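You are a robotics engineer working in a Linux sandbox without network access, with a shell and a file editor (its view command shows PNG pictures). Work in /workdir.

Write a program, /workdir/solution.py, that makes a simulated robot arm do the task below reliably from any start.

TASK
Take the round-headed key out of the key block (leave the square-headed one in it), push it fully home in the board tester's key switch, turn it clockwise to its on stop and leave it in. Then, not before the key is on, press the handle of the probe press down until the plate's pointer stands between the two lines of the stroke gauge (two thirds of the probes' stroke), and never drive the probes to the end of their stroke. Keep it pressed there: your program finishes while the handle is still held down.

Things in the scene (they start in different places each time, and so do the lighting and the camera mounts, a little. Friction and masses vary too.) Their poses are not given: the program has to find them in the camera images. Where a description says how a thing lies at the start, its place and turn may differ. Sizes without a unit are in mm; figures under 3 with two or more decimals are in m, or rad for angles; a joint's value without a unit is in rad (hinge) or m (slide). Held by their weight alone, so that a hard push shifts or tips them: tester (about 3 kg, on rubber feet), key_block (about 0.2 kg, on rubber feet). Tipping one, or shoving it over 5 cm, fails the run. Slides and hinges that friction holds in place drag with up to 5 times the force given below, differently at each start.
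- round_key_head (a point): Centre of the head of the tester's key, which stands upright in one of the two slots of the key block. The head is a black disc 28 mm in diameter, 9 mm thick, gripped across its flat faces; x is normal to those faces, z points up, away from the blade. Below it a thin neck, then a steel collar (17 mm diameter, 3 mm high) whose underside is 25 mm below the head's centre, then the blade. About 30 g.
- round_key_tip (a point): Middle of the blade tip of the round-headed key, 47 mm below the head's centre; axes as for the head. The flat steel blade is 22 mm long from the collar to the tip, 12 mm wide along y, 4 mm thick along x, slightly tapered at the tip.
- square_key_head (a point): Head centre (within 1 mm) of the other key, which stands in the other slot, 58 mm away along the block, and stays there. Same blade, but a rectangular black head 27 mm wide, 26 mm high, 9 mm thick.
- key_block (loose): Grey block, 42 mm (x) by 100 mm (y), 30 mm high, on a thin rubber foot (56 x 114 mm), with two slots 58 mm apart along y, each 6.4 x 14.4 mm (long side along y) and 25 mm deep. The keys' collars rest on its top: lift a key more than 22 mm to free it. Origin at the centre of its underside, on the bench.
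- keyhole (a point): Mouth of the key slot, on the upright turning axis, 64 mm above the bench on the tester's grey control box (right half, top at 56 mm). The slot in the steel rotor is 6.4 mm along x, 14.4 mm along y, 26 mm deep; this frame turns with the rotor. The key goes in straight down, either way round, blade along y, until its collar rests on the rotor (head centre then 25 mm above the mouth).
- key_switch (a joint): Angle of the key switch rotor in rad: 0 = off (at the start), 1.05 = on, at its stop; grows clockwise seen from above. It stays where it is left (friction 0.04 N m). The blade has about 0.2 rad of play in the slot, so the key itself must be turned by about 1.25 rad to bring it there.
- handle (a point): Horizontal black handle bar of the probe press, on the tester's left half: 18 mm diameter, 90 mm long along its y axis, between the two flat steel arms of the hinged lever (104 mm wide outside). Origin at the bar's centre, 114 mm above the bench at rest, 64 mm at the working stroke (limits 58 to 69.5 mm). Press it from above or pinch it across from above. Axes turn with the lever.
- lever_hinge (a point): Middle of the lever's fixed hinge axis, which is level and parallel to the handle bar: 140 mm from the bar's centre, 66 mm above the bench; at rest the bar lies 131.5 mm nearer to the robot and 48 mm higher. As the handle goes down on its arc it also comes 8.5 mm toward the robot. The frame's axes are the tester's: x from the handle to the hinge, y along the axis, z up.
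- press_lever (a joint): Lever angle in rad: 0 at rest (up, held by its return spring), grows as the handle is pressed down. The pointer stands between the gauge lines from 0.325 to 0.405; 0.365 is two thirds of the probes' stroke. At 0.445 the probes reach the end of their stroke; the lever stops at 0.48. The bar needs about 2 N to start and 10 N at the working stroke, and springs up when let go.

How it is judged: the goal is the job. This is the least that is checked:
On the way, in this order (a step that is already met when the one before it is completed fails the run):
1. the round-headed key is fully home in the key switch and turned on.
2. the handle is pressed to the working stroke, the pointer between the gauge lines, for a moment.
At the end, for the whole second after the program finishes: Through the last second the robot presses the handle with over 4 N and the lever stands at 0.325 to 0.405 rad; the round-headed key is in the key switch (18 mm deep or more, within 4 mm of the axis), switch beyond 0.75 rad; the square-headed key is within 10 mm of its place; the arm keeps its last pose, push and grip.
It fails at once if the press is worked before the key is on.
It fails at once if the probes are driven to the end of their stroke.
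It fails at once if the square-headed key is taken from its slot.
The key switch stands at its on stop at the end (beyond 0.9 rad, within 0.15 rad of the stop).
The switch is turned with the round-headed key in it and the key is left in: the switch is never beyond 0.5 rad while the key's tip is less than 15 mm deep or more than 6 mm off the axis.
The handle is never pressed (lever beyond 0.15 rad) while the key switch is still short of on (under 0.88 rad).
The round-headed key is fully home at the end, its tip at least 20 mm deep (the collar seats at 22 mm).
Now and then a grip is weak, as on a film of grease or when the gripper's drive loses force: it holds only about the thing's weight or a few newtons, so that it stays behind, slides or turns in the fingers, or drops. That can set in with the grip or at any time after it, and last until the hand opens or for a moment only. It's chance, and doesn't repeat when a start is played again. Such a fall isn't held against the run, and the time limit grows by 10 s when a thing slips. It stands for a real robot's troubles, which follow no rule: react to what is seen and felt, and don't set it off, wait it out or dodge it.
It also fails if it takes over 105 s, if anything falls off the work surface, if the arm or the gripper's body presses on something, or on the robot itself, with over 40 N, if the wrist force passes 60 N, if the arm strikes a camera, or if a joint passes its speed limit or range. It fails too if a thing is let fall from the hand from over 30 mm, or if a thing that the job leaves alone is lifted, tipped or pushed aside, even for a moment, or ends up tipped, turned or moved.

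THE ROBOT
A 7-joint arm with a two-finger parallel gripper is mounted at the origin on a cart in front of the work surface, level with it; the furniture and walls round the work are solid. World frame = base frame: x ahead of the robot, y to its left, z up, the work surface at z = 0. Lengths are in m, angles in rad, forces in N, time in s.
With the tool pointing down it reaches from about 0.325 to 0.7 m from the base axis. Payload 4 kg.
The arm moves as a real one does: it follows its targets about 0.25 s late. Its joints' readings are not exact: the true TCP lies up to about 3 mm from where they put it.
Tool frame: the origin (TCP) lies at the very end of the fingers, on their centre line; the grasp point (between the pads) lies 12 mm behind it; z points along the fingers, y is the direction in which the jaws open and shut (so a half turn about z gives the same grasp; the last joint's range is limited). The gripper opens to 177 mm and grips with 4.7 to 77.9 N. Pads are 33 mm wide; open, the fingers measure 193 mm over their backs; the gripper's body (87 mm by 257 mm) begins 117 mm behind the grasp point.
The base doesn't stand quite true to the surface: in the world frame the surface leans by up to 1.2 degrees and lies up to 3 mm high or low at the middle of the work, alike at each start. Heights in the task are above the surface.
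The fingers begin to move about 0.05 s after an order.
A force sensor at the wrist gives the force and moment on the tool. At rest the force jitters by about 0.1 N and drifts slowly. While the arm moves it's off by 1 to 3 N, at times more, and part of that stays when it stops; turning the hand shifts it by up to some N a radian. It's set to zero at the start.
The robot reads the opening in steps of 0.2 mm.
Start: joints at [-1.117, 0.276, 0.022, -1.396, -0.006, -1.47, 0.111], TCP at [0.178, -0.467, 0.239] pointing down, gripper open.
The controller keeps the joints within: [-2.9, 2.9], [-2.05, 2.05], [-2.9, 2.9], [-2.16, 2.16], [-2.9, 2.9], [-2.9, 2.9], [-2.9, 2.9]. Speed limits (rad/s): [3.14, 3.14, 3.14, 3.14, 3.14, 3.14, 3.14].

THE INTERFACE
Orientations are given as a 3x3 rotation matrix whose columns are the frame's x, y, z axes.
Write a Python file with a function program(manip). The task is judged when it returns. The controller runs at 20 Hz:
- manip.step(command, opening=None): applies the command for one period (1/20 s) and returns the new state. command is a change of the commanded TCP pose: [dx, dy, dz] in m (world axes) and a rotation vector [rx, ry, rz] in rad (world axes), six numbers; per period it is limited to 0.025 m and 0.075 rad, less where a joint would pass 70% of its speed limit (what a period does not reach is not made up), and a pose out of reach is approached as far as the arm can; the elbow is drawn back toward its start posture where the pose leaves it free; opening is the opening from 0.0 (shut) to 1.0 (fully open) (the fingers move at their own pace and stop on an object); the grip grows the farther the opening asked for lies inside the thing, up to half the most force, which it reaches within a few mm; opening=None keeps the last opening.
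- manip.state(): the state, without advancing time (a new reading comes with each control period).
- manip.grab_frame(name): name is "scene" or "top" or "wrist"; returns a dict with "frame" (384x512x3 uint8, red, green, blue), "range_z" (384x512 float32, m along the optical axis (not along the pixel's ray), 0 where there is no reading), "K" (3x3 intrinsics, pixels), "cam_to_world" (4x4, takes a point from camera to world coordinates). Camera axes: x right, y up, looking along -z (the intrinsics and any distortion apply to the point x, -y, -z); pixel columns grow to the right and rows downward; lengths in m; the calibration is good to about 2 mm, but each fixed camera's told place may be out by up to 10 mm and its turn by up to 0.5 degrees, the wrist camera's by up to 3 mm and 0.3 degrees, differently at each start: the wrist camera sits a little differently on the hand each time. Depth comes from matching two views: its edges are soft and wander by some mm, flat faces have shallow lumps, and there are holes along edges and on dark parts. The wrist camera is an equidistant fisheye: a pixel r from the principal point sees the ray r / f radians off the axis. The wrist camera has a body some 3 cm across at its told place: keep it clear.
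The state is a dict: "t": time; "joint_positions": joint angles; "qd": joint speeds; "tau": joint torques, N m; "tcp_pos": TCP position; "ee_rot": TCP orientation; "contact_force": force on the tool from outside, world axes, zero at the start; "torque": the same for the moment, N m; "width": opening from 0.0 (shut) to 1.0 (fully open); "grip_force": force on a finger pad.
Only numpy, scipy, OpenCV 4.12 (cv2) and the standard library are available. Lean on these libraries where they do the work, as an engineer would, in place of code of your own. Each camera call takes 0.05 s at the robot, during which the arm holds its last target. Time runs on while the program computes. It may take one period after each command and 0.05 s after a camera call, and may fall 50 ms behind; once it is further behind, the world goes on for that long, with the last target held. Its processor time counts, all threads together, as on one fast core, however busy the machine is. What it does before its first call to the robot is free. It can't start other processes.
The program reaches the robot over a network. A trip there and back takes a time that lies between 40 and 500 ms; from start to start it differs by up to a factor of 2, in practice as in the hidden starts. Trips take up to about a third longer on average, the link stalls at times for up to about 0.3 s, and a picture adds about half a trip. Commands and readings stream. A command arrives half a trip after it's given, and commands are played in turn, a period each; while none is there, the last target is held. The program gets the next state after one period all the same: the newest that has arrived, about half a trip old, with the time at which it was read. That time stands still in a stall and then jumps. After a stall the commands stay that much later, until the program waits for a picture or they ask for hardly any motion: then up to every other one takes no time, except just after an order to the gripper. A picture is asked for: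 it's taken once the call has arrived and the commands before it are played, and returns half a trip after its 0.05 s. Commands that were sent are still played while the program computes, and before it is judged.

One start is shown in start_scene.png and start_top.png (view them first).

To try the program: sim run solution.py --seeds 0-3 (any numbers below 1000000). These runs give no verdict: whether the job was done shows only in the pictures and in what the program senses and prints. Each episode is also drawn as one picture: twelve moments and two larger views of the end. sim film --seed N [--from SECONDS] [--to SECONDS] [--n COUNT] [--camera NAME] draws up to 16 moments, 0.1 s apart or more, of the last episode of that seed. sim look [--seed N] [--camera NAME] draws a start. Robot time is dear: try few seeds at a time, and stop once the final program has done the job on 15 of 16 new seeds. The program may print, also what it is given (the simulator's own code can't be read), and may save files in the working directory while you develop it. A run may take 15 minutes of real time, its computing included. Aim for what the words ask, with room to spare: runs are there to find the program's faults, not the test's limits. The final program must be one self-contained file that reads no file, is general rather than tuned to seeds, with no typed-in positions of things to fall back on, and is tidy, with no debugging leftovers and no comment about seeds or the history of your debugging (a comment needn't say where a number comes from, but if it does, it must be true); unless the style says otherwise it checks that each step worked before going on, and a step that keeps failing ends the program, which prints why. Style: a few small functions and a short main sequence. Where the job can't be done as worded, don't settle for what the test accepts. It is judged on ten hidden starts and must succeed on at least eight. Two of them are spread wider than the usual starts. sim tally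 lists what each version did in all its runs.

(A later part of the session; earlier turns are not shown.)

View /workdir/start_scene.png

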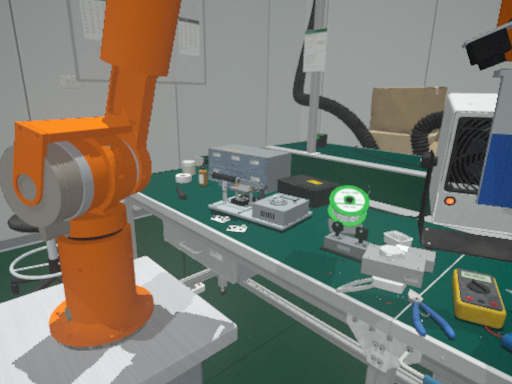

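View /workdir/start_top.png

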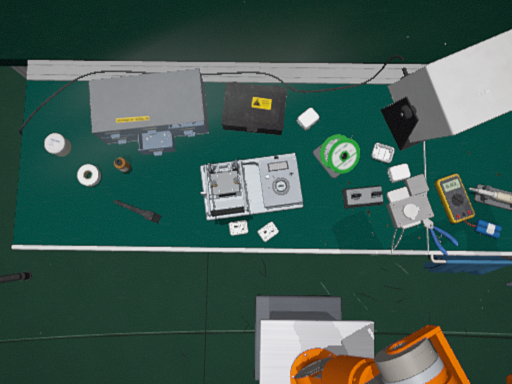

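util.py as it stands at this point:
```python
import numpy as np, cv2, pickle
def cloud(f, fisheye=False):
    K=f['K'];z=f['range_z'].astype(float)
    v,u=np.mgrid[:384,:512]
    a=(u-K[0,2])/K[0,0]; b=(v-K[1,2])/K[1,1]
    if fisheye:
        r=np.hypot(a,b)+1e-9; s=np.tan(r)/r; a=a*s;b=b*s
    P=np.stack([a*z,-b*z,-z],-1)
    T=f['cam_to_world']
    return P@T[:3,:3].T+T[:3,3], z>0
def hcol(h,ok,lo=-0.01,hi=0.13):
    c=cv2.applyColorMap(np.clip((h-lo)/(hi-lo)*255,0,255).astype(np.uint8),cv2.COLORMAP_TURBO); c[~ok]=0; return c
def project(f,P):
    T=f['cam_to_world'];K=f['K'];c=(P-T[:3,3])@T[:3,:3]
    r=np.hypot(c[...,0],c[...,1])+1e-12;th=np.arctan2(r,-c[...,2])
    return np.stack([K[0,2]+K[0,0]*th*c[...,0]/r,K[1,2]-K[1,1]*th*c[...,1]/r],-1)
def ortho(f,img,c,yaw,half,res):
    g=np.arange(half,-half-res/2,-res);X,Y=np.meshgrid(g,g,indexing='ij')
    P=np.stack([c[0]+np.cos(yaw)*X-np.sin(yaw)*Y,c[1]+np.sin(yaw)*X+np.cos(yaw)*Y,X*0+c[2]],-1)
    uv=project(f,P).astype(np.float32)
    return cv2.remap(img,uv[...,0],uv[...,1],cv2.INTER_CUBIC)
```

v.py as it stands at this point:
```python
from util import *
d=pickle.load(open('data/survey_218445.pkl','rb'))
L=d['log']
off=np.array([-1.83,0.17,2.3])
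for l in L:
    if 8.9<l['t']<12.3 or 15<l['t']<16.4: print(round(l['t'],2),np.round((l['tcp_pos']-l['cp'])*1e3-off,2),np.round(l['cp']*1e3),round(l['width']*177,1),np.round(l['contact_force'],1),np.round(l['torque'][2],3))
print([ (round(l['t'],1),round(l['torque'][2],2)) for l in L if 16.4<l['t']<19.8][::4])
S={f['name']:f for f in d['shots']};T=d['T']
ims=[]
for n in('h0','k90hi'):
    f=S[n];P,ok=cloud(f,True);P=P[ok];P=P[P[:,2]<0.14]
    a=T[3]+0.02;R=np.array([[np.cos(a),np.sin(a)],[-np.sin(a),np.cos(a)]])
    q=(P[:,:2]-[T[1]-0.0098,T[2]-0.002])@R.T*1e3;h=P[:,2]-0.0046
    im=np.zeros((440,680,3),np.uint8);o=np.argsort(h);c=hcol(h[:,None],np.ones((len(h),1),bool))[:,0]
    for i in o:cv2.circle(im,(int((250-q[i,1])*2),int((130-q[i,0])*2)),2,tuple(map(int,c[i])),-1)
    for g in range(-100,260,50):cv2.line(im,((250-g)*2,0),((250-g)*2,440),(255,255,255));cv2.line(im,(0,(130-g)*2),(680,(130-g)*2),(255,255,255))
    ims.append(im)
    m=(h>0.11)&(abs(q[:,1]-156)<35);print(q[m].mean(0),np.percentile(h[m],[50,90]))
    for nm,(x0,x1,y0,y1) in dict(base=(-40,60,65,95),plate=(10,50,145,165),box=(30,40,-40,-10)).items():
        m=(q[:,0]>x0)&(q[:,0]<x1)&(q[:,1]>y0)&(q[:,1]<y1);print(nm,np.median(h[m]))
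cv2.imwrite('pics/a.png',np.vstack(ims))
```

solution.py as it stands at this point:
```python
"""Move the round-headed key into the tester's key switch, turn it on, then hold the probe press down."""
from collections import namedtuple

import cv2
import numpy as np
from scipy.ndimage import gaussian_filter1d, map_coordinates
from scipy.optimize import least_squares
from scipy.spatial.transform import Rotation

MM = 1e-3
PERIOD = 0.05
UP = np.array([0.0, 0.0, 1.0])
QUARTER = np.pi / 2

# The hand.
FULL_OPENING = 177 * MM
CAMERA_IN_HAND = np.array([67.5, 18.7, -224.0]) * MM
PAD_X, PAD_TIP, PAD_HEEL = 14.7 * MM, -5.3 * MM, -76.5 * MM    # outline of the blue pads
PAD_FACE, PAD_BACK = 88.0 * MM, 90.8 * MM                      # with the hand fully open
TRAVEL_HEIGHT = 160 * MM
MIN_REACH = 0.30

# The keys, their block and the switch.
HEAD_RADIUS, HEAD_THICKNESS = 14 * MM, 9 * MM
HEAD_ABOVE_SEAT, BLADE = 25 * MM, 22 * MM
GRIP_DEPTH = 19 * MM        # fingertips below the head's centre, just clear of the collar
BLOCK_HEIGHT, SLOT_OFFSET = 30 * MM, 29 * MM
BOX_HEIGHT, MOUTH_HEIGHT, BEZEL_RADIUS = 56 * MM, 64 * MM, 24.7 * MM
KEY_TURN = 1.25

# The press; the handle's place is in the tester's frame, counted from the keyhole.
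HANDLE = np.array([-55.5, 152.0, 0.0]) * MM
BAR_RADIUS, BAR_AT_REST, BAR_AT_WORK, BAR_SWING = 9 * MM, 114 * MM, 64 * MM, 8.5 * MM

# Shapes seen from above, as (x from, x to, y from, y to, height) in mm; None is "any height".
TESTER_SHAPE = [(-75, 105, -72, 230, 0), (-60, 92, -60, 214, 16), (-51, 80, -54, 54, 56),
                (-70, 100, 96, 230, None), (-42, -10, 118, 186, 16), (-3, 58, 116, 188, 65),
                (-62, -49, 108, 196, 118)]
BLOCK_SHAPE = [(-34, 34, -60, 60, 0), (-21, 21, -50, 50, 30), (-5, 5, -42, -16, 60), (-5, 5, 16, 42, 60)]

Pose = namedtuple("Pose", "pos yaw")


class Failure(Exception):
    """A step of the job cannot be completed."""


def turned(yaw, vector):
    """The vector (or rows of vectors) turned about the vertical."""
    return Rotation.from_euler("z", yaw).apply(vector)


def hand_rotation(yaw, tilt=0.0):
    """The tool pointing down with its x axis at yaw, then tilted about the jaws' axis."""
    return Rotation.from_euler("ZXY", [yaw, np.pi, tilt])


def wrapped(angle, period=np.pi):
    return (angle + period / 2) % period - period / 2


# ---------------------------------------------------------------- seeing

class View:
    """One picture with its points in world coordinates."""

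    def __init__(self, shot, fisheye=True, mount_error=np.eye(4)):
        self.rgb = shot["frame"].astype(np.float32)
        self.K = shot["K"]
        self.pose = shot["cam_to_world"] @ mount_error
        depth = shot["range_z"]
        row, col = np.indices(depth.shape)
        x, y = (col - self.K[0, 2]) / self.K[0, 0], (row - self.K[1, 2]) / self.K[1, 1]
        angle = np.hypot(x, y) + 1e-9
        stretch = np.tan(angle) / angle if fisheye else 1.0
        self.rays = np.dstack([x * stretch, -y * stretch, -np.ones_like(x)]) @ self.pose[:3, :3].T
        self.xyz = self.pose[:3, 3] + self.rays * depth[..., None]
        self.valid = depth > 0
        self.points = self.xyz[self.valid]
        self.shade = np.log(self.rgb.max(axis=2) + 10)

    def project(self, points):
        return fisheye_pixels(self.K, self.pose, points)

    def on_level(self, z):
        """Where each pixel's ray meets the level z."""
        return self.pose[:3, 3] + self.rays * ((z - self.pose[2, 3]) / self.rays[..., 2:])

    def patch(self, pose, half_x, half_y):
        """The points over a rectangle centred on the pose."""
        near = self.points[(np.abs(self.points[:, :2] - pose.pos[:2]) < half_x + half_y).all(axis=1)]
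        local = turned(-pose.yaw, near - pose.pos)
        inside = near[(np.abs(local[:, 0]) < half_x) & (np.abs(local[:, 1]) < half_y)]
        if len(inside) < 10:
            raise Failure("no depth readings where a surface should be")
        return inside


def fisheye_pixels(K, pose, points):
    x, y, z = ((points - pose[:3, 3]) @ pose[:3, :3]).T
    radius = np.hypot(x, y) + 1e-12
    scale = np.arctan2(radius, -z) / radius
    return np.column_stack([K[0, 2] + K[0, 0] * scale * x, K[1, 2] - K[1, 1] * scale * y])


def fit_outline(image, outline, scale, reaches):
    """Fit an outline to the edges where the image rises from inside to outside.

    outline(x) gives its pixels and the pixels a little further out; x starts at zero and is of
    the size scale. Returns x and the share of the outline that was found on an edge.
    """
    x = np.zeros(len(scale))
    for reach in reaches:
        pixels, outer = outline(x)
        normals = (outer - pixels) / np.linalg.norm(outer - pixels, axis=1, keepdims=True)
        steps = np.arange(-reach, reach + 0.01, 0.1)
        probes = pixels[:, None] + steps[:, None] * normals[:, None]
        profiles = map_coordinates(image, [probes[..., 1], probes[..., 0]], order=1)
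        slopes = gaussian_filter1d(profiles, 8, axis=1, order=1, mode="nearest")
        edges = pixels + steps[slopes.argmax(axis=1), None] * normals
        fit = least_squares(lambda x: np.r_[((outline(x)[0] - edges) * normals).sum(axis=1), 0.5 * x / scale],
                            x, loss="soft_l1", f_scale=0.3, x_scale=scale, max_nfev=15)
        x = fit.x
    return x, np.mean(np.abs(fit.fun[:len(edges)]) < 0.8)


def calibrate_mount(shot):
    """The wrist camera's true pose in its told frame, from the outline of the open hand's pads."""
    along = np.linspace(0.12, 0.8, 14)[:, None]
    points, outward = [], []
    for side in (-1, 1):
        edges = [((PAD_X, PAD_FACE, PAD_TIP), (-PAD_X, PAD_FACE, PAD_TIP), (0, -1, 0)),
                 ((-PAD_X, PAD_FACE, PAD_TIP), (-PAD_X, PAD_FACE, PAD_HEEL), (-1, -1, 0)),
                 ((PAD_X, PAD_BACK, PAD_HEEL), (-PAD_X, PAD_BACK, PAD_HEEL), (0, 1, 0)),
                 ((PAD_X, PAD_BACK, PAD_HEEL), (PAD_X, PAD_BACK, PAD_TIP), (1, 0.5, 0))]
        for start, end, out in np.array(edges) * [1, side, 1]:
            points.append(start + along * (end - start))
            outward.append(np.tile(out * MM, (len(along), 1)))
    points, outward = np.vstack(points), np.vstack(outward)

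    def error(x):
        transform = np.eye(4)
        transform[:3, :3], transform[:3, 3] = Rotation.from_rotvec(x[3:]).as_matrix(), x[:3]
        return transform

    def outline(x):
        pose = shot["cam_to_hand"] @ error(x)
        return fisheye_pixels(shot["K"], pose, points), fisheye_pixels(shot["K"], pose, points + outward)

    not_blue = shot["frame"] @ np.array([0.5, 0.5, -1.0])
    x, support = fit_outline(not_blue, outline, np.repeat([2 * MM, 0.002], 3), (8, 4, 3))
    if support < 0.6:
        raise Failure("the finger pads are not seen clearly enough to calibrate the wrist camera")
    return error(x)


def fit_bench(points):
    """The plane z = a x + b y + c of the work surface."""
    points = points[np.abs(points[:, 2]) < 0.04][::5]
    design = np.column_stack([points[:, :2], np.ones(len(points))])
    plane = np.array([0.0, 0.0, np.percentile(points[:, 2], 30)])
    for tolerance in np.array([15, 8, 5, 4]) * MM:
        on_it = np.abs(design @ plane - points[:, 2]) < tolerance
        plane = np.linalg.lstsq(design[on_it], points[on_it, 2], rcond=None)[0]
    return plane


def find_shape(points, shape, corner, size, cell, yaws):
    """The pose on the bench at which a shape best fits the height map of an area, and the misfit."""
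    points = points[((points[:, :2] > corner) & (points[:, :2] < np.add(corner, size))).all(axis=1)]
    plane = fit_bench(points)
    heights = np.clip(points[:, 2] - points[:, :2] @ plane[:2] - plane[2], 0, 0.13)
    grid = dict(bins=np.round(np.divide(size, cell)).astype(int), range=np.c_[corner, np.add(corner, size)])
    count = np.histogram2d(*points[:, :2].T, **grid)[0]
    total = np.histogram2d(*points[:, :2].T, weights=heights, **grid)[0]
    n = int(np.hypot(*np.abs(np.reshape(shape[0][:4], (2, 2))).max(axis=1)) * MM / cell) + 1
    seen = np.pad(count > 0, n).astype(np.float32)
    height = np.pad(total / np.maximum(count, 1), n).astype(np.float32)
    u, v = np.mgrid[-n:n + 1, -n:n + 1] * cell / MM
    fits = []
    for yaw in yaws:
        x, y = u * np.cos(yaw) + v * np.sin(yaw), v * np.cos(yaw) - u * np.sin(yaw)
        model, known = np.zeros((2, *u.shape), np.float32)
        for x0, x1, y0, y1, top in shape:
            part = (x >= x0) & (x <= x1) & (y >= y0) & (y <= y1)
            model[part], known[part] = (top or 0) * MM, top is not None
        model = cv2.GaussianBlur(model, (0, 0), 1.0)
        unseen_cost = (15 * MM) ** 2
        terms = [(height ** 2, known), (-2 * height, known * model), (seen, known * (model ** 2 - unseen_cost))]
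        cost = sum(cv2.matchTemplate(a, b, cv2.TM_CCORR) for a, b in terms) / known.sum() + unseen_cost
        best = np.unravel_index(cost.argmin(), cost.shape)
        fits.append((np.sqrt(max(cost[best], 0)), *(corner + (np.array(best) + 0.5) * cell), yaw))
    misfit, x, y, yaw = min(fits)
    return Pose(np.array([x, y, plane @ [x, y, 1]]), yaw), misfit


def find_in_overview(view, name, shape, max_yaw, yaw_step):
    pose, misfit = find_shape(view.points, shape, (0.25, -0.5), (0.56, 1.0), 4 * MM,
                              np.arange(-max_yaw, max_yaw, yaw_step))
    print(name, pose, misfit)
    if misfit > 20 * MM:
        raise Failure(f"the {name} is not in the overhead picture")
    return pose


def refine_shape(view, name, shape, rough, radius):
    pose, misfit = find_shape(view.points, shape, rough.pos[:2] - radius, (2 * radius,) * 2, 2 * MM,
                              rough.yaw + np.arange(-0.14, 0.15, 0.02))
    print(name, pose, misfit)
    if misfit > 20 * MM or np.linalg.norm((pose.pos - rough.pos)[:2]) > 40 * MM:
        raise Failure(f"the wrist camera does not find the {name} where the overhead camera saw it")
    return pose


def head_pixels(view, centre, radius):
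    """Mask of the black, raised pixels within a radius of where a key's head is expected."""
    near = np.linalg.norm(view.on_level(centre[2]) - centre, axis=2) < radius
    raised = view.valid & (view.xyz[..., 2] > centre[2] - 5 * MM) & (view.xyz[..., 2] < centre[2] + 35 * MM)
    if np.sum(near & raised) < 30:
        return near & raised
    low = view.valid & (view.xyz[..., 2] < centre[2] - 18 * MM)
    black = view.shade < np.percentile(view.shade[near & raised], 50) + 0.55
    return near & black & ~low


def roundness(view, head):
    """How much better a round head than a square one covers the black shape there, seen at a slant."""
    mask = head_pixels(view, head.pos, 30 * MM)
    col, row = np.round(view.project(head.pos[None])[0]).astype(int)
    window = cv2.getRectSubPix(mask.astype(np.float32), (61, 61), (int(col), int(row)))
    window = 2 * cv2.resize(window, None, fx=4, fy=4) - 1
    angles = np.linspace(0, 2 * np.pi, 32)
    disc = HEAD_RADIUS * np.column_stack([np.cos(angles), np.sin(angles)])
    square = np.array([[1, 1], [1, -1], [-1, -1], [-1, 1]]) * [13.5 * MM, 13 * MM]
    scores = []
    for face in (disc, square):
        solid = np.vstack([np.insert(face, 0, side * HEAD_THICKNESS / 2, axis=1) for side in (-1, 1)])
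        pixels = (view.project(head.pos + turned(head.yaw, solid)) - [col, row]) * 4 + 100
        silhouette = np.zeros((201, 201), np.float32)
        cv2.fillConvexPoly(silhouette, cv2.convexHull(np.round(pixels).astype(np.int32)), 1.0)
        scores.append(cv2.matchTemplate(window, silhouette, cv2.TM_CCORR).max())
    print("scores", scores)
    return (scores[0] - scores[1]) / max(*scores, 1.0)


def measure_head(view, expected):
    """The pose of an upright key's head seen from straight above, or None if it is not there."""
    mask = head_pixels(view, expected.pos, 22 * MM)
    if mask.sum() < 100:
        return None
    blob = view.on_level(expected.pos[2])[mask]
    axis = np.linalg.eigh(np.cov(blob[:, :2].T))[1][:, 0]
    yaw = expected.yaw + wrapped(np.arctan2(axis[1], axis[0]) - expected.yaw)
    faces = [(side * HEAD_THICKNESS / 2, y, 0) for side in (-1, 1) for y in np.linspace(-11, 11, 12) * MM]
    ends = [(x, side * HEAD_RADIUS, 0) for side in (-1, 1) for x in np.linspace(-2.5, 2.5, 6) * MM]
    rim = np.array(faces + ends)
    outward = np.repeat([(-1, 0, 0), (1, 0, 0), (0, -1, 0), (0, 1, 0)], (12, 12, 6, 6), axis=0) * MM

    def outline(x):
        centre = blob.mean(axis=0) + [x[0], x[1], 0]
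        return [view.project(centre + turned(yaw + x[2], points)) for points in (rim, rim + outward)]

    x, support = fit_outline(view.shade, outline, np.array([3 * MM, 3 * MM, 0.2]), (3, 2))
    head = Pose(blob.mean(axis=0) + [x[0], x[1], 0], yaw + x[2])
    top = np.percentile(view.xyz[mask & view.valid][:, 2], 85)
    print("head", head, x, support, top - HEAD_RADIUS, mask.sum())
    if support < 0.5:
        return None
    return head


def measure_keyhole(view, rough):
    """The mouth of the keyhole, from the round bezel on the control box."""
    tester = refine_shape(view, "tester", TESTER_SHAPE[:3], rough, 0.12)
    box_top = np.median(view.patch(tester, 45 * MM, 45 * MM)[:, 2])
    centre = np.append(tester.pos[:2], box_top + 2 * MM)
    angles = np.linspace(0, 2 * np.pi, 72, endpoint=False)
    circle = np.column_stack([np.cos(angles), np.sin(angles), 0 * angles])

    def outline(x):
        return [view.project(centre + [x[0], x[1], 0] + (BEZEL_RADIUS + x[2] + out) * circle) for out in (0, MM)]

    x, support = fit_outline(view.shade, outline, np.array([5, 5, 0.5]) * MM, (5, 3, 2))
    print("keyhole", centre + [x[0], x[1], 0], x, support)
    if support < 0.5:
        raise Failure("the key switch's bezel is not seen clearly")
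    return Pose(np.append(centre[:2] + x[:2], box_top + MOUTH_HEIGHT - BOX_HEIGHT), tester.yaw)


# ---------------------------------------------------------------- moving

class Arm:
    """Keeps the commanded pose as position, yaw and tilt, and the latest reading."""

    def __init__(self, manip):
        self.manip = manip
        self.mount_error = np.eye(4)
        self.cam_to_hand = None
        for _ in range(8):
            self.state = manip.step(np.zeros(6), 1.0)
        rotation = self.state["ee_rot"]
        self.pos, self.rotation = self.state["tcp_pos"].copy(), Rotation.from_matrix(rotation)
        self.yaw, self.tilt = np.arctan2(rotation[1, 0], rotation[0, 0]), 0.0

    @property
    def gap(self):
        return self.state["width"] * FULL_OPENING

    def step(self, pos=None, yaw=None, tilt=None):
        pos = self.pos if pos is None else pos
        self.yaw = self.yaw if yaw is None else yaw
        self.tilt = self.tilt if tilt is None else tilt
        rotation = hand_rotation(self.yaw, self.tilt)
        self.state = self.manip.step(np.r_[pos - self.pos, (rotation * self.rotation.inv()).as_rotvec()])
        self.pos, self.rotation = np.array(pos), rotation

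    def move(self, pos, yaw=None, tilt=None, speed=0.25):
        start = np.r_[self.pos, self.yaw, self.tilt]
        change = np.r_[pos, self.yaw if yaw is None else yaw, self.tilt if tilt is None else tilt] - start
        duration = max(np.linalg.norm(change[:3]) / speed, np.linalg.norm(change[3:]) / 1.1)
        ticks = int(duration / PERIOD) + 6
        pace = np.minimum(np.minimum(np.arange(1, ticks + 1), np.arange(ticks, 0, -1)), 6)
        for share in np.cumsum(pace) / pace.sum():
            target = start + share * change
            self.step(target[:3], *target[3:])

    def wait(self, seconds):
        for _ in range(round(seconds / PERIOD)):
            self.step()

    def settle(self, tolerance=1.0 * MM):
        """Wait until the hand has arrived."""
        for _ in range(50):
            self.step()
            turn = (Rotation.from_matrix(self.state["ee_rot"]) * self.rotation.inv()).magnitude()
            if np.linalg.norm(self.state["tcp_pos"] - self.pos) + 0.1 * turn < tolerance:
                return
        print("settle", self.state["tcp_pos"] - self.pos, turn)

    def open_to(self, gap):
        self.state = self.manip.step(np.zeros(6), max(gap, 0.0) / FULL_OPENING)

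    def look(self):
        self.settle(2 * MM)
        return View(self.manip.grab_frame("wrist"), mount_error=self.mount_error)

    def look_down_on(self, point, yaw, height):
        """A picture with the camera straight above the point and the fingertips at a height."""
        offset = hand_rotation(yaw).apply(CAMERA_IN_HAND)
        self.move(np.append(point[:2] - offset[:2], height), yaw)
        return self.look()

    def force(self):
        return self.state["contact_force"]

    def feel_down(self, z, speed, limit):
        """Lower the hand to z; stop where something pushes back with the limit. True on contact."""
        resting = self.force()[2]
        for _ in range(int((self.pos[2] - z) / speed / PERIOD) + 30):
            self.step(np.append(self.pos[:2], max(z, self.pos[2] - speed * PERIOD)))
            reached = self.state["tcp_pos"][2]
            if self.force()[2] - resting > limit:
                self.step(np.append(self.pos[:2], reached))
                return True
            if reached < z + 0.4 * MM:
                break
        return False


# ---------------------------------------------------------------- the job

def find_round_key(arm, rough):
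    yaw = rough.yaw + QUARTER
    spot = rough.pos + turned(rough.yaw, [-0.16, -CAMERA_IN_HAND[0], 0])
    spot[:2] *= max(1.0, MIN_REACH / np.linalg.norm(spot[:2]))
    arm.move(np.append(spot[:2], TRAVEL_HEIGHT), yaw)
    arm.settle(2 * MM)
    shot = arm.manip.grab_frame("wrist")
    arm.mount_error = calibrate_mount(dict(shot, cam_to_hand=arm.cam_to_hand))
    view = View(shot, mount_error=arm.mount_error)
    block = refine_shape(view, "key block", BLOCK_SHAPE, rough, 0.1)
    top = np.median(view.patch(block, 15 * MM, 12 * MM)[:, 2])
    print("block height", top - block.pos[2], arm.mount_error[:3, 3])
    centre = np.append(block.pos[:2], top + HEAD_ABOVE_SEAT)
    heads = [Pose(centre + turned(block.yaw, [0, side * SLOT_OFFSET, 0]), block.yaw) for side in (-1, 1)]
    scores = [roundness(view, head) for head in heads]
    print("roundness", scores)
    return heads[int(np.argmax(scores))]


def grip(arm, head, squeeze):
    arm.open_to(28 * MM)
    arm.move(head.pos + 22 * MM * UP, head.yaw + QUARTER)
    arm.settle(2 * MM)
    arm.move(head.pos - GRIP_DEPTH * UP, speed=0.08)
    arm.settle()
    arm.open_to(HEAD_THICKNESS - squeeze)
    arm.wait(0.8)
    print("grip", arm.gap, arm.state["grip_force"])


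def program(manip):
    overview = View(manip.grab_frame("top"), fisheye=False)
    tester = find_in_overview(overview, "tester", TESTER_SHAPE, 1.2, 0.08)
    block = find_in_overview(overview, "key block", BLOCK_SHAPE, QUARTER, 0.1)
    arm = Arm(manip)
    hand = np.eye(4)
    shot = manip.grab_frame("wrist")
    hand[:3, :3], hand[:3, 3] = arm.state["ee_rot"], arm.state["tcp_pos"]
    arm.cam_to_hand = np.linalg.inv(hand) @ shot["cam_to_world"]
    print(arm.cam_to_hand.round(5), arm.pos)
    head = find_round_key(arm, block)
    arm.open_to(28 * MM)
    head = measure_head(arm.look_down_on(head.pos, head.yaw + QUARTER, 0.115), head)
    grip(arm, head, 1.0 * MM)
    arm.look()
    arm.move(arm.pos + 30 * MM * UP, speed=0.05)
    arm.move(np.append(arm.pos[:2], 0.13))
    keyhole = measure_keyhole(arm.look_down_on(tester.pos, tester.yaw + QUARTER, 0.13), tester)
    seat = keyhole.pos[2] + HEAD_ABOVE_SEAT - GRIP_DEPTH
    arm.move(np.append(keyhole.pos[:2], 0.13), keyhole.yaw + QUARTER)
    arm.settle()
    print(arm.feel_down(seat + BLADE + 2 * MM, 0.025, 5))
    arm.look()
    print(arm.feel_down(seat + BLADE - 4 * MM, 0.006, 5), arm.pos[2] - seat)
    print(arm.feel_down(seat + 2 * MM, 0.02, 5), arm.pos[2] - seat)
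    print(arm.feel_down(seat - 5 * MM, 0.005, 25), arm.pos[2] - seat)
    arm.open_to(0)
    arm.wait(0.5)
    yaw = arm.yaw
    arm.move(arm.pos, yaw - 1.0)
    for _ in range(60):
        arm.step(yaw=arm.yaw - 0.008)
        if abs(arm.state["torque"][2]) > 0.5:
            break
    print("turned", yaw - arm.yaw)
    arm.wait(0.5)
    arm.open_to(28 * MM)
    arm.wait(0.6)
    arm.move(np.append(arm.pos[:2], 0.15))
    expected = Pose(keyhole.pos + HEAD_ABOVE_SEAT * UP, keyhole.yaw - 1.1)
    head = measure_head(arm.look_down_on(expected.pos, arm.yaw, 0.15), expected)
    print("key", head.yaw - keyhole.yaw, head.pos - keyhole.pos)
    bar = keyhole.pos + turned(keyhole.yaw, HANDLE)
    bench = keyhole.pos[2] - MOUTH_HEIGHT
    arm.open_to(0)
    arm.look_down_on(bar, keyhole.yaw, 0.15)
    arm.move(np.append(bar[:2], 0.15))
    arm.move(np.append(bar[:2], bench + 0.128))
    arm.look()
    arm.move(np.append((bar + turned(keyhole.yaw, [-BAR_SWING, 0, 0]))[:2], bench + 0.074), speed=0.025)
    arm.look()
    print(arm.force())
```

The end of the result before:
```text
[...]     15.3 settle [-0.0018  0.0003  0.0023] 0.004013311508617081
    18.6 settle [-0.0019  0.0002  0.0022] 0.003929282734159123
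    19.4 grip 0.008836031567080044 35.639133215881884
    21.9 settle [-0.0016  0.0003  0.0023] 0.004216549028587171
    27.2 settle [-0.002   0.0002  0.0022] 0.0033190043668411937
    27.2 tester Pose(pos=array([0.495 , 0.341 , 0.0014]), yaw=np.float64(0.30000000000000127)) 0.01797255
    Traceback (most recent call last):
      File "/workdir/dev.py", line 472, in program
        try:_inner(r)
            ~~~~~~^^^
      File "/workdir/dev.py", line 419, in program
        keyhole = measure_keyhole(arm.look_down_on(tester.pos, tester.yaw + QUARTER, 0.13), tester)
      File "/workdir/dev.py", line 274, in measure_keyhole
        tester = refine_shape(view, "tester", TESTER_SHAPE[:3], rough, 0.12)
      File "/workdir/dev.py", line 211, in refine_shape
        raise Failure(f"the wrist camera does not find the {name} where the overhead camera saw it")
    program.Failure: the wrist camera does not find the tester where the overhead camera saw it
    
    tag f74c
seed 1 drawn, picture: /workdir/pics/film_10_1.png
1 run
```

```bash
cd /workdir; cat > v.py <<'E'
from util import *
np.set_printoptions(precision=2,suppress=True,linewidth=200)
d=pickle.load(open('data/run_f74c.pkl','rb'))
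L=d['log'];p=L[7]['tcp_pos'].copy()
for l in L:
    p=p+l['cmd'][:3]
    t=l['t']
    if t<2.0 or 4.6<t<7.4 and int(t*20)%3==0 or 18.5<t<19.6 or 21.8<t<23.5: print(round(t,2),(l['tcp_pos']-p)*1e3,l['tcp_pos']*1e3,round(l['width']*177,2),round(l['grip_force'],1),l['contact_force'],np.abs(l['qd']).max().round(3),l['joint_positions'][2].round(3))
S=d['shots'][2:]
cv2.imwrite('pics/a.png',np.vstack([np.hstack([cv2.resize(f['frame'][40:290,80:400,::-1],None,fx=2.4,fy=2.4,interpolation=cv2.INTER_CUBIC) for f in S[i:i+2]]) for i in (0,2)]))
E
python3 v.py
```

View /workdir/pics/a.png

```text
0.67 [ 0.    0.   -0.01] [ 180.23 -467.34  236.23] 176.94 0.0 [-0.05  0.19  0.01] 0.003 0.026
0.69 [-0.01  0.   -0.02] [ 180.22 -467.33  236.22] 176.94 0.0 [-0.01  0.1  -0.05] 0.002 0.026
0.77 [-0.    0.01 -0.02] [ 180.23 -467.33  236.22] 176.94 0.0 [ 0.06  0.2  -0.01] 0.001 0.026
0.82 [-0.   -0.01  0.  ] [ 180.23 -467.35  236.24] 176.94 0.0 [-0.09  0.23 -0.1 ] 0.002 0.026
0.86 [-0.  0. -0.] [ 180.23 -467.33  236.23] 176.94 0.0 [-0.11  0.13 -0.07] 0.003 0.026
0.91 [ 0.01 -0.   -0.  ] [ 180.24 -467.34  236.23] 176.94 0.0 [ 0.03  0.24 -0.15] 0.002 0.026
0.97 [-0.02 -0.    0.01] [ 180.22 -467.34  236.24] 176.94 0.0 [-0.09  0.26 -0.  ] 0.003 0.026
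1.0 [0. 0. 0.] [ 180.23 -467.34  236.24] 176.94 0.0 [-0.04  0.15  0.14] 0.002 0.026
1.64 [-0.4  -0.99  0.2 ] [ 180.23 -467.33  236.23] 176.94 0.0 [0.05 0.27 0.04] 0.003 0.026
1.68 [-1.22 -2.99  0.61] [ 180.22 -467.33  236.22] 176.94 0.0 [-0.03  0.11  0.08] 0.002 0.026
1.74 [-2.42 -6.    1.23] [ 180.23 -467.33  236.22] 176.94 0.0 [-0.06  0.08  0.08] 0.002 0.026
1.79 [ -4.03 -10.     2.07] [ 180.23 -467.33  236.23] 176.94 0.0 [-0.13  0.22  0.08] 0.001 0.026
1.84 [ -6.06 -15.01   3.12] [ 180.23 -467.34  236.23] 176.94 0.0 [-0.01  0.19  0.08] 0.001 0.026
1.89 [ -8.48 -21.02   4.37] [ 180.22 -467.34  236.23] 176.94 0.0 [0.03 0.16 0.04] 0.001 0.026
1.93 [-10.9  -27.02   5.61] [ 180.23 -467.34  236.22] 176.94 0.0 [ 0.04  0.07 -0.08] 0.003 0.026
1.99 [-13.32 -33.02   6.87] [ 180.23 -467.33  236.23] 176.94 0.0 [-0.02  0.23  0.03] 0.002 0.026
4.69 [-31.93 -75.68  18.36] [ 292.   -186.73  180.44] 176.94 0.0 [-0.02  2.38 -0.99] 0.731 0.187
4.84 [-28.11 -66.74  16.49] [ 299.45 -168.78  176.7 ] 176.94 0.0 [-1.08  4.25  0.06] 0.713 0.193
4.99 [-21.06 -49.8   12.95] [ 306.91 -150.84  172.95] 176.94 0.0 [-2.52  3.17  1.04] 0.704 0.2
5.13 [-13.99 -32.88   9.65] [ 313.98 -133.93  169.65] 176.94 0.0 [-1.46  3.62  0.25] 0.679 0.206
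5.29 [ -6.94 -15.84   7.13] [ 321.03 -116.89  167.13] 176.94 0.0 [-3.1   2.54 -0.2 ] 0.472 0.209
5.43 [-2.01 -3.66  5.45] [ 325.95 -104.7   165.45] 176.94 0.0 [-2.33  3.19 -0.88] 0.218 0.214
5.59 [-1.24 -0.07  3.66] [ 326.72 -101.11  163.66] 176.94 0.0 [-2.65  3.55 -0.12] 0.126 0.2
5.72 [-1.94  0.52  2.6 ] [ 326.03 -100.52  162.6 ] 176.94 0.0 [-2.94  3.24 -0.29] 0.11 0.187
5.87 [-3.47 -0.46  1.66] [ 324.49 -101.51  161.66] 176.94 0.0 [-2.45  3.22  0.04] 0.135 0.168
6.04 [-5.43 -1.43  1.31] [ 322.54 -102.47  161.31] 176.94 0.0 [-2.61  3.05  0.31] 0.107 0.151
6.18 [-3.65 -0.55  1.8 ] [ 324.32 -101.59  161.8 ] 176.94 0.0 [-2.78  3.23  0.05] 0.099 0.141
6.33 [-2.69 -0.07  2.06] [ 325.28 -101.12  162.06] 176.94 0.0 [-3.11  3.49 -0.27] 0.091 0.129
6.49 [-2.23  0.17  2.18] [ 325.74 -100.87  162.18] 176.94 0.0 [-2.8   3.16 -0.25] 0.085 0.116
6.63 [-2.03  0.24  2.23] [ 325.93 -100.8   162.23] 176.94 0.0 [-2.59  3.32 -0.06] 0.074 0.106
6.79 [-1.93  0.25  2.26] [ 326.04 -100.79  162.26] 176.94 0.0 [-2.52  3.3  -0.04] 0.071 0.094
6.92 [-1.9   0.24  2.27] [ 326.06 -100.8   162.27] 176.94 0.0 [-2.62  3.41 -0.  ] 0.068 0.085
7.06 [-1.89  0.23  2.27] [ 326.08 -100.81  162.27] 176.94 0.0 [-2.6   3.39 -0.04] 0.067 0.076
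7.23 [-1.87  0.23  2.28] [ 326.09 -100.81  162.28] 176.94 0.0 [-2.56  3.24  0.01] 0.063 0.066
7.39 [-1.87  0.23  2.27] [ 326.09 -100.81  162.27] 176.94 0.0 [-2.65  3.23  0.01] 0.06 0.056
18.52 [-1.88  0.21  2.23] [416.06  51.43  41.95] 28.02 0.0 [-2.8   3.05  0.35] 0.007 -0.062
18.57 [-1.86  0.22  2.25] [416.09  51.44  41.96] 28.02 0.0 [-2.73  3.06  0.11] 0.007 -0.062
18.62 [-1.83  0.23  2.26] [416.12  51.45  41.97] 28.02 0.0 [-2.78  2.85  0.07] 0.008 -0.063
18.66 [-1.83  0.23  2.26] [416.12  51.45  41.97] 28.02 0.0 [-2.71  2.96  0.19] 0.007 -0.063
18.71 [-1.81  0.22  2.26] [416.14  51.44  41.98] 28.02 0.0 [-2.74  2.83  0.15] 0.006 -0.063
18.78 [-1.79  0.23  2.27] [416.16  51.45  41.98] 28.02 0.0 [-2.83  2.97  0.15] 0.006 -0.064
18.83 [-1.78  0.24  2.27] [416.16  51.46  41.98] 28.02 0.0 [-2.91  3.06  0.17] 0.008 -0.064
18.88 [-1.77  0.25  2.27] [416.17  51.47  41.99] 28.02 0.0 [-2.67  2.91  0.14] 0.004 -0.064
18.93 [-1.78  0.25  2.28] [416.17  51.46  41.99] 28.02 0.0 [-2.63  2.95  0.17] 0.008 -0.065
18.98 [-1.78  0.23  2.28] [416.17  51.45  41.99] 28.02 0.0 [-2.72  2.86  0.18] 0.007 -0.065
19.03 [-1.76  0.24  2.29] [416.18  51.46  42.  ] 26.51 0.0 [-2.77  2.77  0.28] 0.006 -0.065
19.08 [-1.77  0.26  2.27] [416.18  51.48  41.99] 19.83 0.0 [-2.7   2.91  0.22] 0.006 -0.066
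19.13 [-1.76  0.25  2.28] [416.18  51.46  41.99] 12.5 0.0 [-2.6   2.9   0.17] 0.006 -0.066
19.18 [-1.67  0.29  2.31] [416.27  51.51  42.02] 9.48 0.1 [-2.74  2.85  0.17] 0.006 -0.066
19.23 [-1.64  0.31  2.29] [416.31  51.53  42.01] 8.84 25.9 [-2.43  2.91 -0.02] 0.005 -0.066
19.27 [-1.64  0.3   2.3 ] [416.31  51.52  42.01] 8.84 35.4 [-2.46  2.93  0.17] 0.005 -0.067
19.33 [-1.65  0.31  2.28] [416.29  51.52  41.99] 8.84 35.7 [-2.57  2.96  0.46] 0.008 -0.067
19.38 [-1.65  0.3   2.27] [416.29  51.52  41.99] 8.84 35.7 [-2.5   3.01  0.53] 0.004 -0.067
19.43 [-1.64  0.3   2.29] [416.31  51.52  42.  ] 8.84 35.6 [-2.5   2.98  0.39] 0.004 -0.067
19.48 [-1.63  0.3   2.29] [416.32  51.52  42.  ] 8.84 35.6 [-2.59  3.08  0.23] 0.007 -0.068
19.52 [-1.63  0.31  2.28] [416.31  51.53  42.  ] 8.84 35.7 [-2.65  2.81  0.2 ] 0.005 -0.068
19.56 [-1.62  0.31  2.29] [416.32  51.53  42.  ] 8.84 35.7 [-2.67  2.94  0.27] 0.004 -0.068
21.83 [-1.63  0.28  2.28] [416.31  51.5   42.  ] 8.84 35.7 [-2.58  3.21  0.44] 0.002 -0.076
21.88 [-1.64  0.28  2.28] [416.31  51.5   41.99] 8.84 35.7 [-2.49  3.16  0.25] 0.004 -0.076
21.93 [-1.64  0.28  2.29] [416.31  51.5   42.01] 8.84 35.7 [-2.5   3.26  0.1 ] 0.004 -0.076
22.57 [-1.76  0.21  1.89] [416.18  51.43  42.02] 8.84 35.7 [-2.06  3.31 -0.3 ] 0.002 -0.077
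22.6 [-1.78  0.2   1.05] [416.17  51.42  42.01] 8.84 35.7 [-2.11  3.39 -0.14] 0.001 -0.077
22.68 [-1.79  0.21 -0.2 ] [416.16  51.43  42.01] 8.84 35.7 [-2.03  3.22 -0.17] 0.002 -0.077
22.73 [-1.79  0.18 -1.87] [416.15  51.4   42.01] 8.84 35.7 [-2.1   3.16 -0.34] 0.002 -0.077
22.78 [-1.81  0.19 -3.95] [416.14  51.41  42.01] 8.84 35.7 [-2.09  3.26 -0.16] 0.002 -0.077
22.83 [-1.8   0.18 -6.45] [416.14  51.4   42.02] 8.84 35.7 [-2.02  3.23 -0.23] 0.004 -0.077
22.88 [-1.8   0.19 -8.95] [416.14  51.41  42.01] 8.84 35.7 [-1.98  3.33 -0.14] 0.003 -0.077
22.93 [ -1.8    0.18 -11.45] [416.15  51.4   42.02] 8.84 35.7 [-1.91  3.19 -0.22] 0.002 -0.077
22.98 [ -1.82   0.17 -13.95] [416.12  51.39  42.01] 8.84 35.7 [-1.96  3.18 -0.33] 0.002 -0.077
23.02 [ -1.88   0.14 -16.45] [416.06  51.36  42.01] 8.84 35.7 [-1.93  3.38 -0.28] 0.006 -0.077
23.07 [ -2.07   0.09 -18.92] [415.87  51.3   42.04] 8.84 35.7 [-2.25  3.6  -0.33] 0.016 -0.077
23.12 [ -2.18   0.08 -21.29] [415.77  51.3   42.18] 8.84 35.7 [-2.27  3.35 -0.62] 0.023 -0.077
23.18 [ -2.32   0.07 -23.09] [415.62  51.29  42.45] 8.84 35.7 [-1.89  3.44 -0.48] 0.044 -0.077
23.22 [ -2.49   0.05 -24.55] [415.45  51.27  42.67] 8.84 35.7 [-1.4   3.25 -0.62] 0.051 -0.077
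23.27 [ -2.76   0.06 -25.04] [415.18  51.28  43.42] 8.84 35.7 [-2.11  3.62 -1.07] 0.077 -0.077
23.33 [ -2.82   0.16 -23.76] [415.13  51.37  45.54] 8.84 35.7 [-2.97  3.57 -0.4 ] 0.1 -0.078
23.38 [ -2.83   0.22 -22.48] [415.11  51.44  47.23] 8.84 35.6 [-2.76  2.92 -0.33] 0.113 -0.078
23.43 [ -2.84   0.33 -21.85] [415.1   51.55  49.87] 8.84 35.6 [-2.58  3.65 -0.41] 0.12 -0.078
23.48 [ -2.72   0.48 -23.43] [415.23  51.7   52.31] 8.84 35.7 [-2.77  2.79 -0.62] 0.118 -0.078
```

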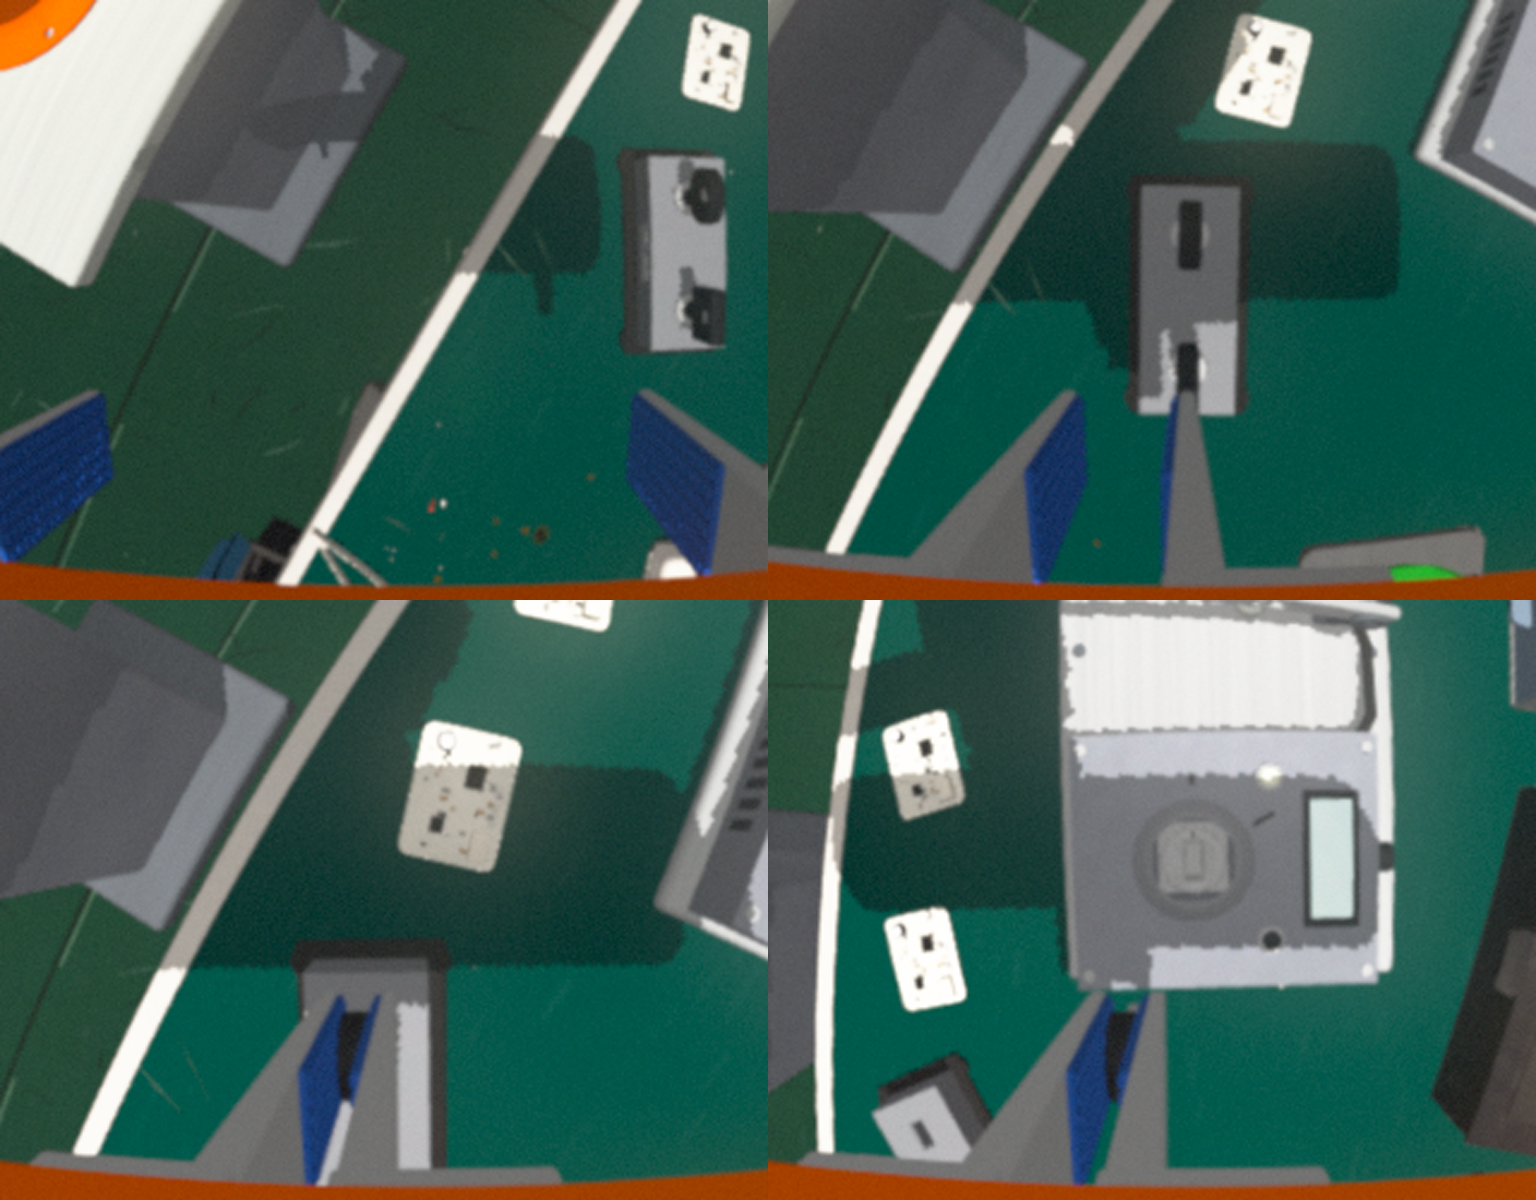

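```bash
cd /workdir; python3 - <<'E'
s=open('solution.py').read()
s=s.replace('''def find_shape(points, shape, corner, size, cell, yaws):
    """The pose on the bench at which a shape best fits the height map of an area, and the misfit."""
    points = points[((points[:, :2] > corner) & (points[:, :2] < np.add(corner, size))).all(axis=1)]
    plane = fit_bench(points)
    heights = np.clip(points[:, 2] - points[:, :2] @ plane[:2] - plane[2], 0, 0.13)
    grid = dict(bins=np.round(np.divide(size, cell)).astype(int), range=np.c_[corner, np.add(corner, size)])
    count = np.histogram2d(*points[:, :2].T, **grid)[0]
    total = np.histogram2d(*points[:, :2].T, weights=heights, **grid)[0]
    n = int(np.hypot(*np.abs(np.reshape(shape[0][:4], (2, 2))).max(axis=1)) * MM / cell) + 1
    seen = np.pad(count > 0, n).astype(np.float32)
    height = np.pad(total / np.maximum(count, 1), n).astype(np.float32)
''','''def find_shape(points, shape, centre, spread, cell, yaws):
    """The pose near centre at which a shape best fits the bench's height map, and the misfit."""
    n = int(np.hypot(*np.abs(np.reshape(shape[0][:4], (2, 2))).max(axis=1)) * MM / cell) + 1
    shifts = np.round(np.divide(spread, cell)).astype(int)
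    half = (shifts + n + 0.5) * cell
    points = points[(np.abs(points[:, :2] - centre) < half).all(axis=1)]
    plane = fit_bench(points)
    heights = np.clip(points[:, 2] - points[:, :2] @ plane[:2] - plane[2], 0, 0.13)
    grid = dict(bins=2 * (shifts + n) + 1, range=np.c_[centre - half, centre + half])
    count = np.histogram2d(*points[:, :2].T, **grid)[0]
    total = np.histogram2d(*points[:, :2].T, weights=heights, **grid)[0]
    seen, height = np.float32(count > 0), np.float32(total / np.maximum(count, 1))
''')
s=s.replace("*(corner + (np.array(best) + 0.5) * cell)","*(centre + (best - shifts) * cell)")
s=s.replace("unseen_cost = (15 * MM) ** 2","unseen_cost = (25 * MM) ** 2")
s=s.replace("find_shape(view.points, shape, (0.25, -0.5), (0.56, 1.0), 4 * MM,","find_shape(view.points, shape, np.array([0.5, 0.0]), (0.2, 0.42), 4 * MM,")
s=s.replace("def refine_shape(view, name, shape, rough, radius):","def refine_shape(view, name, shape, rough):")
s=s.replace("rough.pos[:2] - radius, (2 * radius,) * 2, 2 * MM,","rough.pos[:2], (30 * MM, 30 * MM), 2 * MM,")
s=s.replace("    if misfit > 20 * MM or np.linalg.norm((pose.pos - rough.pos)[:2]) > 40 * MM:","    if misfit > 20 * MM:")
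s=s.replace("TESTER_SHAPE[:3], rough, 0.12","BOX_SHAPE, rough").replace("BLOCK_SHAPE, rough, 0.1","BLOCK_SHAPE, rough")
s=s.replace("BLOCK_SHAPE = [","BOX_SHAPE = [(-72, 102, -72, 85, 0), (-60, 92, -60, 85, 16), (-51, 80, -54, 54, 56)]\nBLOCK_SHAPE = [")
s=s.replace('''    overview = View(manip.grab_frame("top"), fisheye=False)
''','''    manip.step([0, 0, 2 * MM, 0, 0, 0], 1.0)
    overview = View(manip.grab_frame("top"), fisheye=False)
''')
open('solution.py','w').write(s)
s=s.replace('''    grip(arm, head, 1.0 * MM)
    arm.look()
''','''    grip(arm, head, -0.3 * MM)
    for g in (9.0,8.8,8.6,8.4,8.2,8.0,7,8.7):
        arm.open_to(g*MM);arm.wait(0.8);print(g,arm.gap,arm.state['grip_force'])
    arm.look()
    print(arm.force())
    for i in range(5):
        arm.move(arm.pos-1*MM*UP);arm.wait(0.8);print(arm.force(),arm.state['tcp_pos'],arm.pos,arm.state['grip_force'])
    arm.open_to(12*MM);arm.wait(0.5)
    arm.move(arm.pos+5*MM*UP);arm.wait(0.6);arm.open_to(8.7*MM);arm.wait(0.6)
''')
open('exp.py','w').write(s)
E
cat exp.py wrap.py > dev.py; sim run dev.py --seeds 1
```

```text
seed 1: ran (32.59 s, 0.43 s of it while the program computed)
  peaks (forces smoothed over 0.04 s; joint_speed as a share of its limit): {'wrist_N': 20.42, 'joint_speed': 0.27}
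  printed:
    0.0 tester Pose(pos=array([ 0.532 ,  0.224 , -0.0017]), yaw=np.float64(0.16000000000000125)) 0.008756115
    0.0 key block Pose(pos=array([ 0.428 ,  0.04  , -0.0009]), yaw=np.float64(0.5292036732051053)) 0.006151762
    1.1 [[-0.0003  0.9798  0.2002  0.0675]
     [ 1.      0.0004  0.      0.0187]
     [-0.0001  0.2002 -0.9798 -0.2239]
     [ 0.      0.      0.      1.    ]] [ 0.1785 -0.4671  0.2404]
    5.7 key block Pose(pos=array([0.432 , 0.03  , 0.0029]), yaw=np.float64(0.5692036732051053)) 0.015011016
    5.7 block height 0.030603665744805643 [ 0.0031  0.0005 -0.0001]
    5.7 scores [np.float32(4898.0312), np.float32(4860.0)]
    5.7 scores [np.float32(4500.625), np.float32(4001.3125)]
    5.7 roundness [np.float32(0.0077645993), np.float32(0.11094292)]
    8.1 head Pose(pos=array([0.4177, 0.0511, 0.0585]), yaw=np.float64(0.5623293753440834)) [-0.0001 -0.0006  0.1199] 0.9722222222222222 0.05814321208445809 288
    12.3 grip 0.00926705749718151 0.0015099113443284295
    13.2 9.0 0.009051544532130777 0.45468968921341
    14.1 8.8 0.009051544532130777 6.410570445696067
    14.9 8.6 0.008836031567080044 13.551857492420822
    15.8 8.4 0.008836031567080044 20.699389830697328
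    16.6 8.2 0.008836031567080044 27.85207925364375
    17.4 8.0 0.008836031567080044 35.00857776962221
    18.3 7 0.008836031567080044 38.94694126211107
    19.2 8.7 0.008836031567080044 9.97806329629384
    19.2 [-2.9706  3.1746 -0.0917]
    20.9 [-3.4115  3.3307  7.2287] [0.4176 0.0511 0.0394] [0.4177 0.0511 0.0385] 9.975616582523799
    22.0 [-4.9847  3.0984 14.1279] [0.4176 0.0511 0.0393] [0.4177 0.0511 0.0375] 9.963497625749369
    23.1 [-6.4015  3.2394 19.3515] [0.4177 0.0511 0.039 ] [0.4177 0.0511 0.0365] 9.942225289920117
    24.2 [-7.2209  3.1991 19.5218] [0.4179 0.0509 0.0382] [0.4177 0.0511 0.0355] 9.936390537768602
    25.3 [-7.7901  2.6536 19.4796] [0.4181 0.0506 0.0375] [0.4177 0.0511 0.0345] 10.035996828228235
    30.4 tester Pose(pos=array([0.532 , 0.206 , 0.0022]), yaw=np.float64(0.18000000000000127)) 0.02766511
    Traceback (most recent call last):
      File "/workdir/dev.py", line 482, in program
        try:_inner(r)
            ~~~~~~^^^
      File "/workdir/dev.py", line 429, in program
        keyhole = measure_keyhole(arm.look_down_on(tester.pos, tester.yaw + QUARTER, 0.13), tester)
      File "/workdir/dev.py", line 276, in measure_keyhole
        tester = refine_shape(view, "tester", BOX_SHAPE, rough)
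      File "/workdir/dev.py", line 213, in refine_shape
        raise Failure(f"the wrist camera does not find the {name} where the overhead camera saw it")
    program.Failure: the wrist camera does not find the tester where the overhead camera saw it
    
    tag 0a26
seed 1 drawn, picture: /workdir/pics/film_11_1.png
1 run
```

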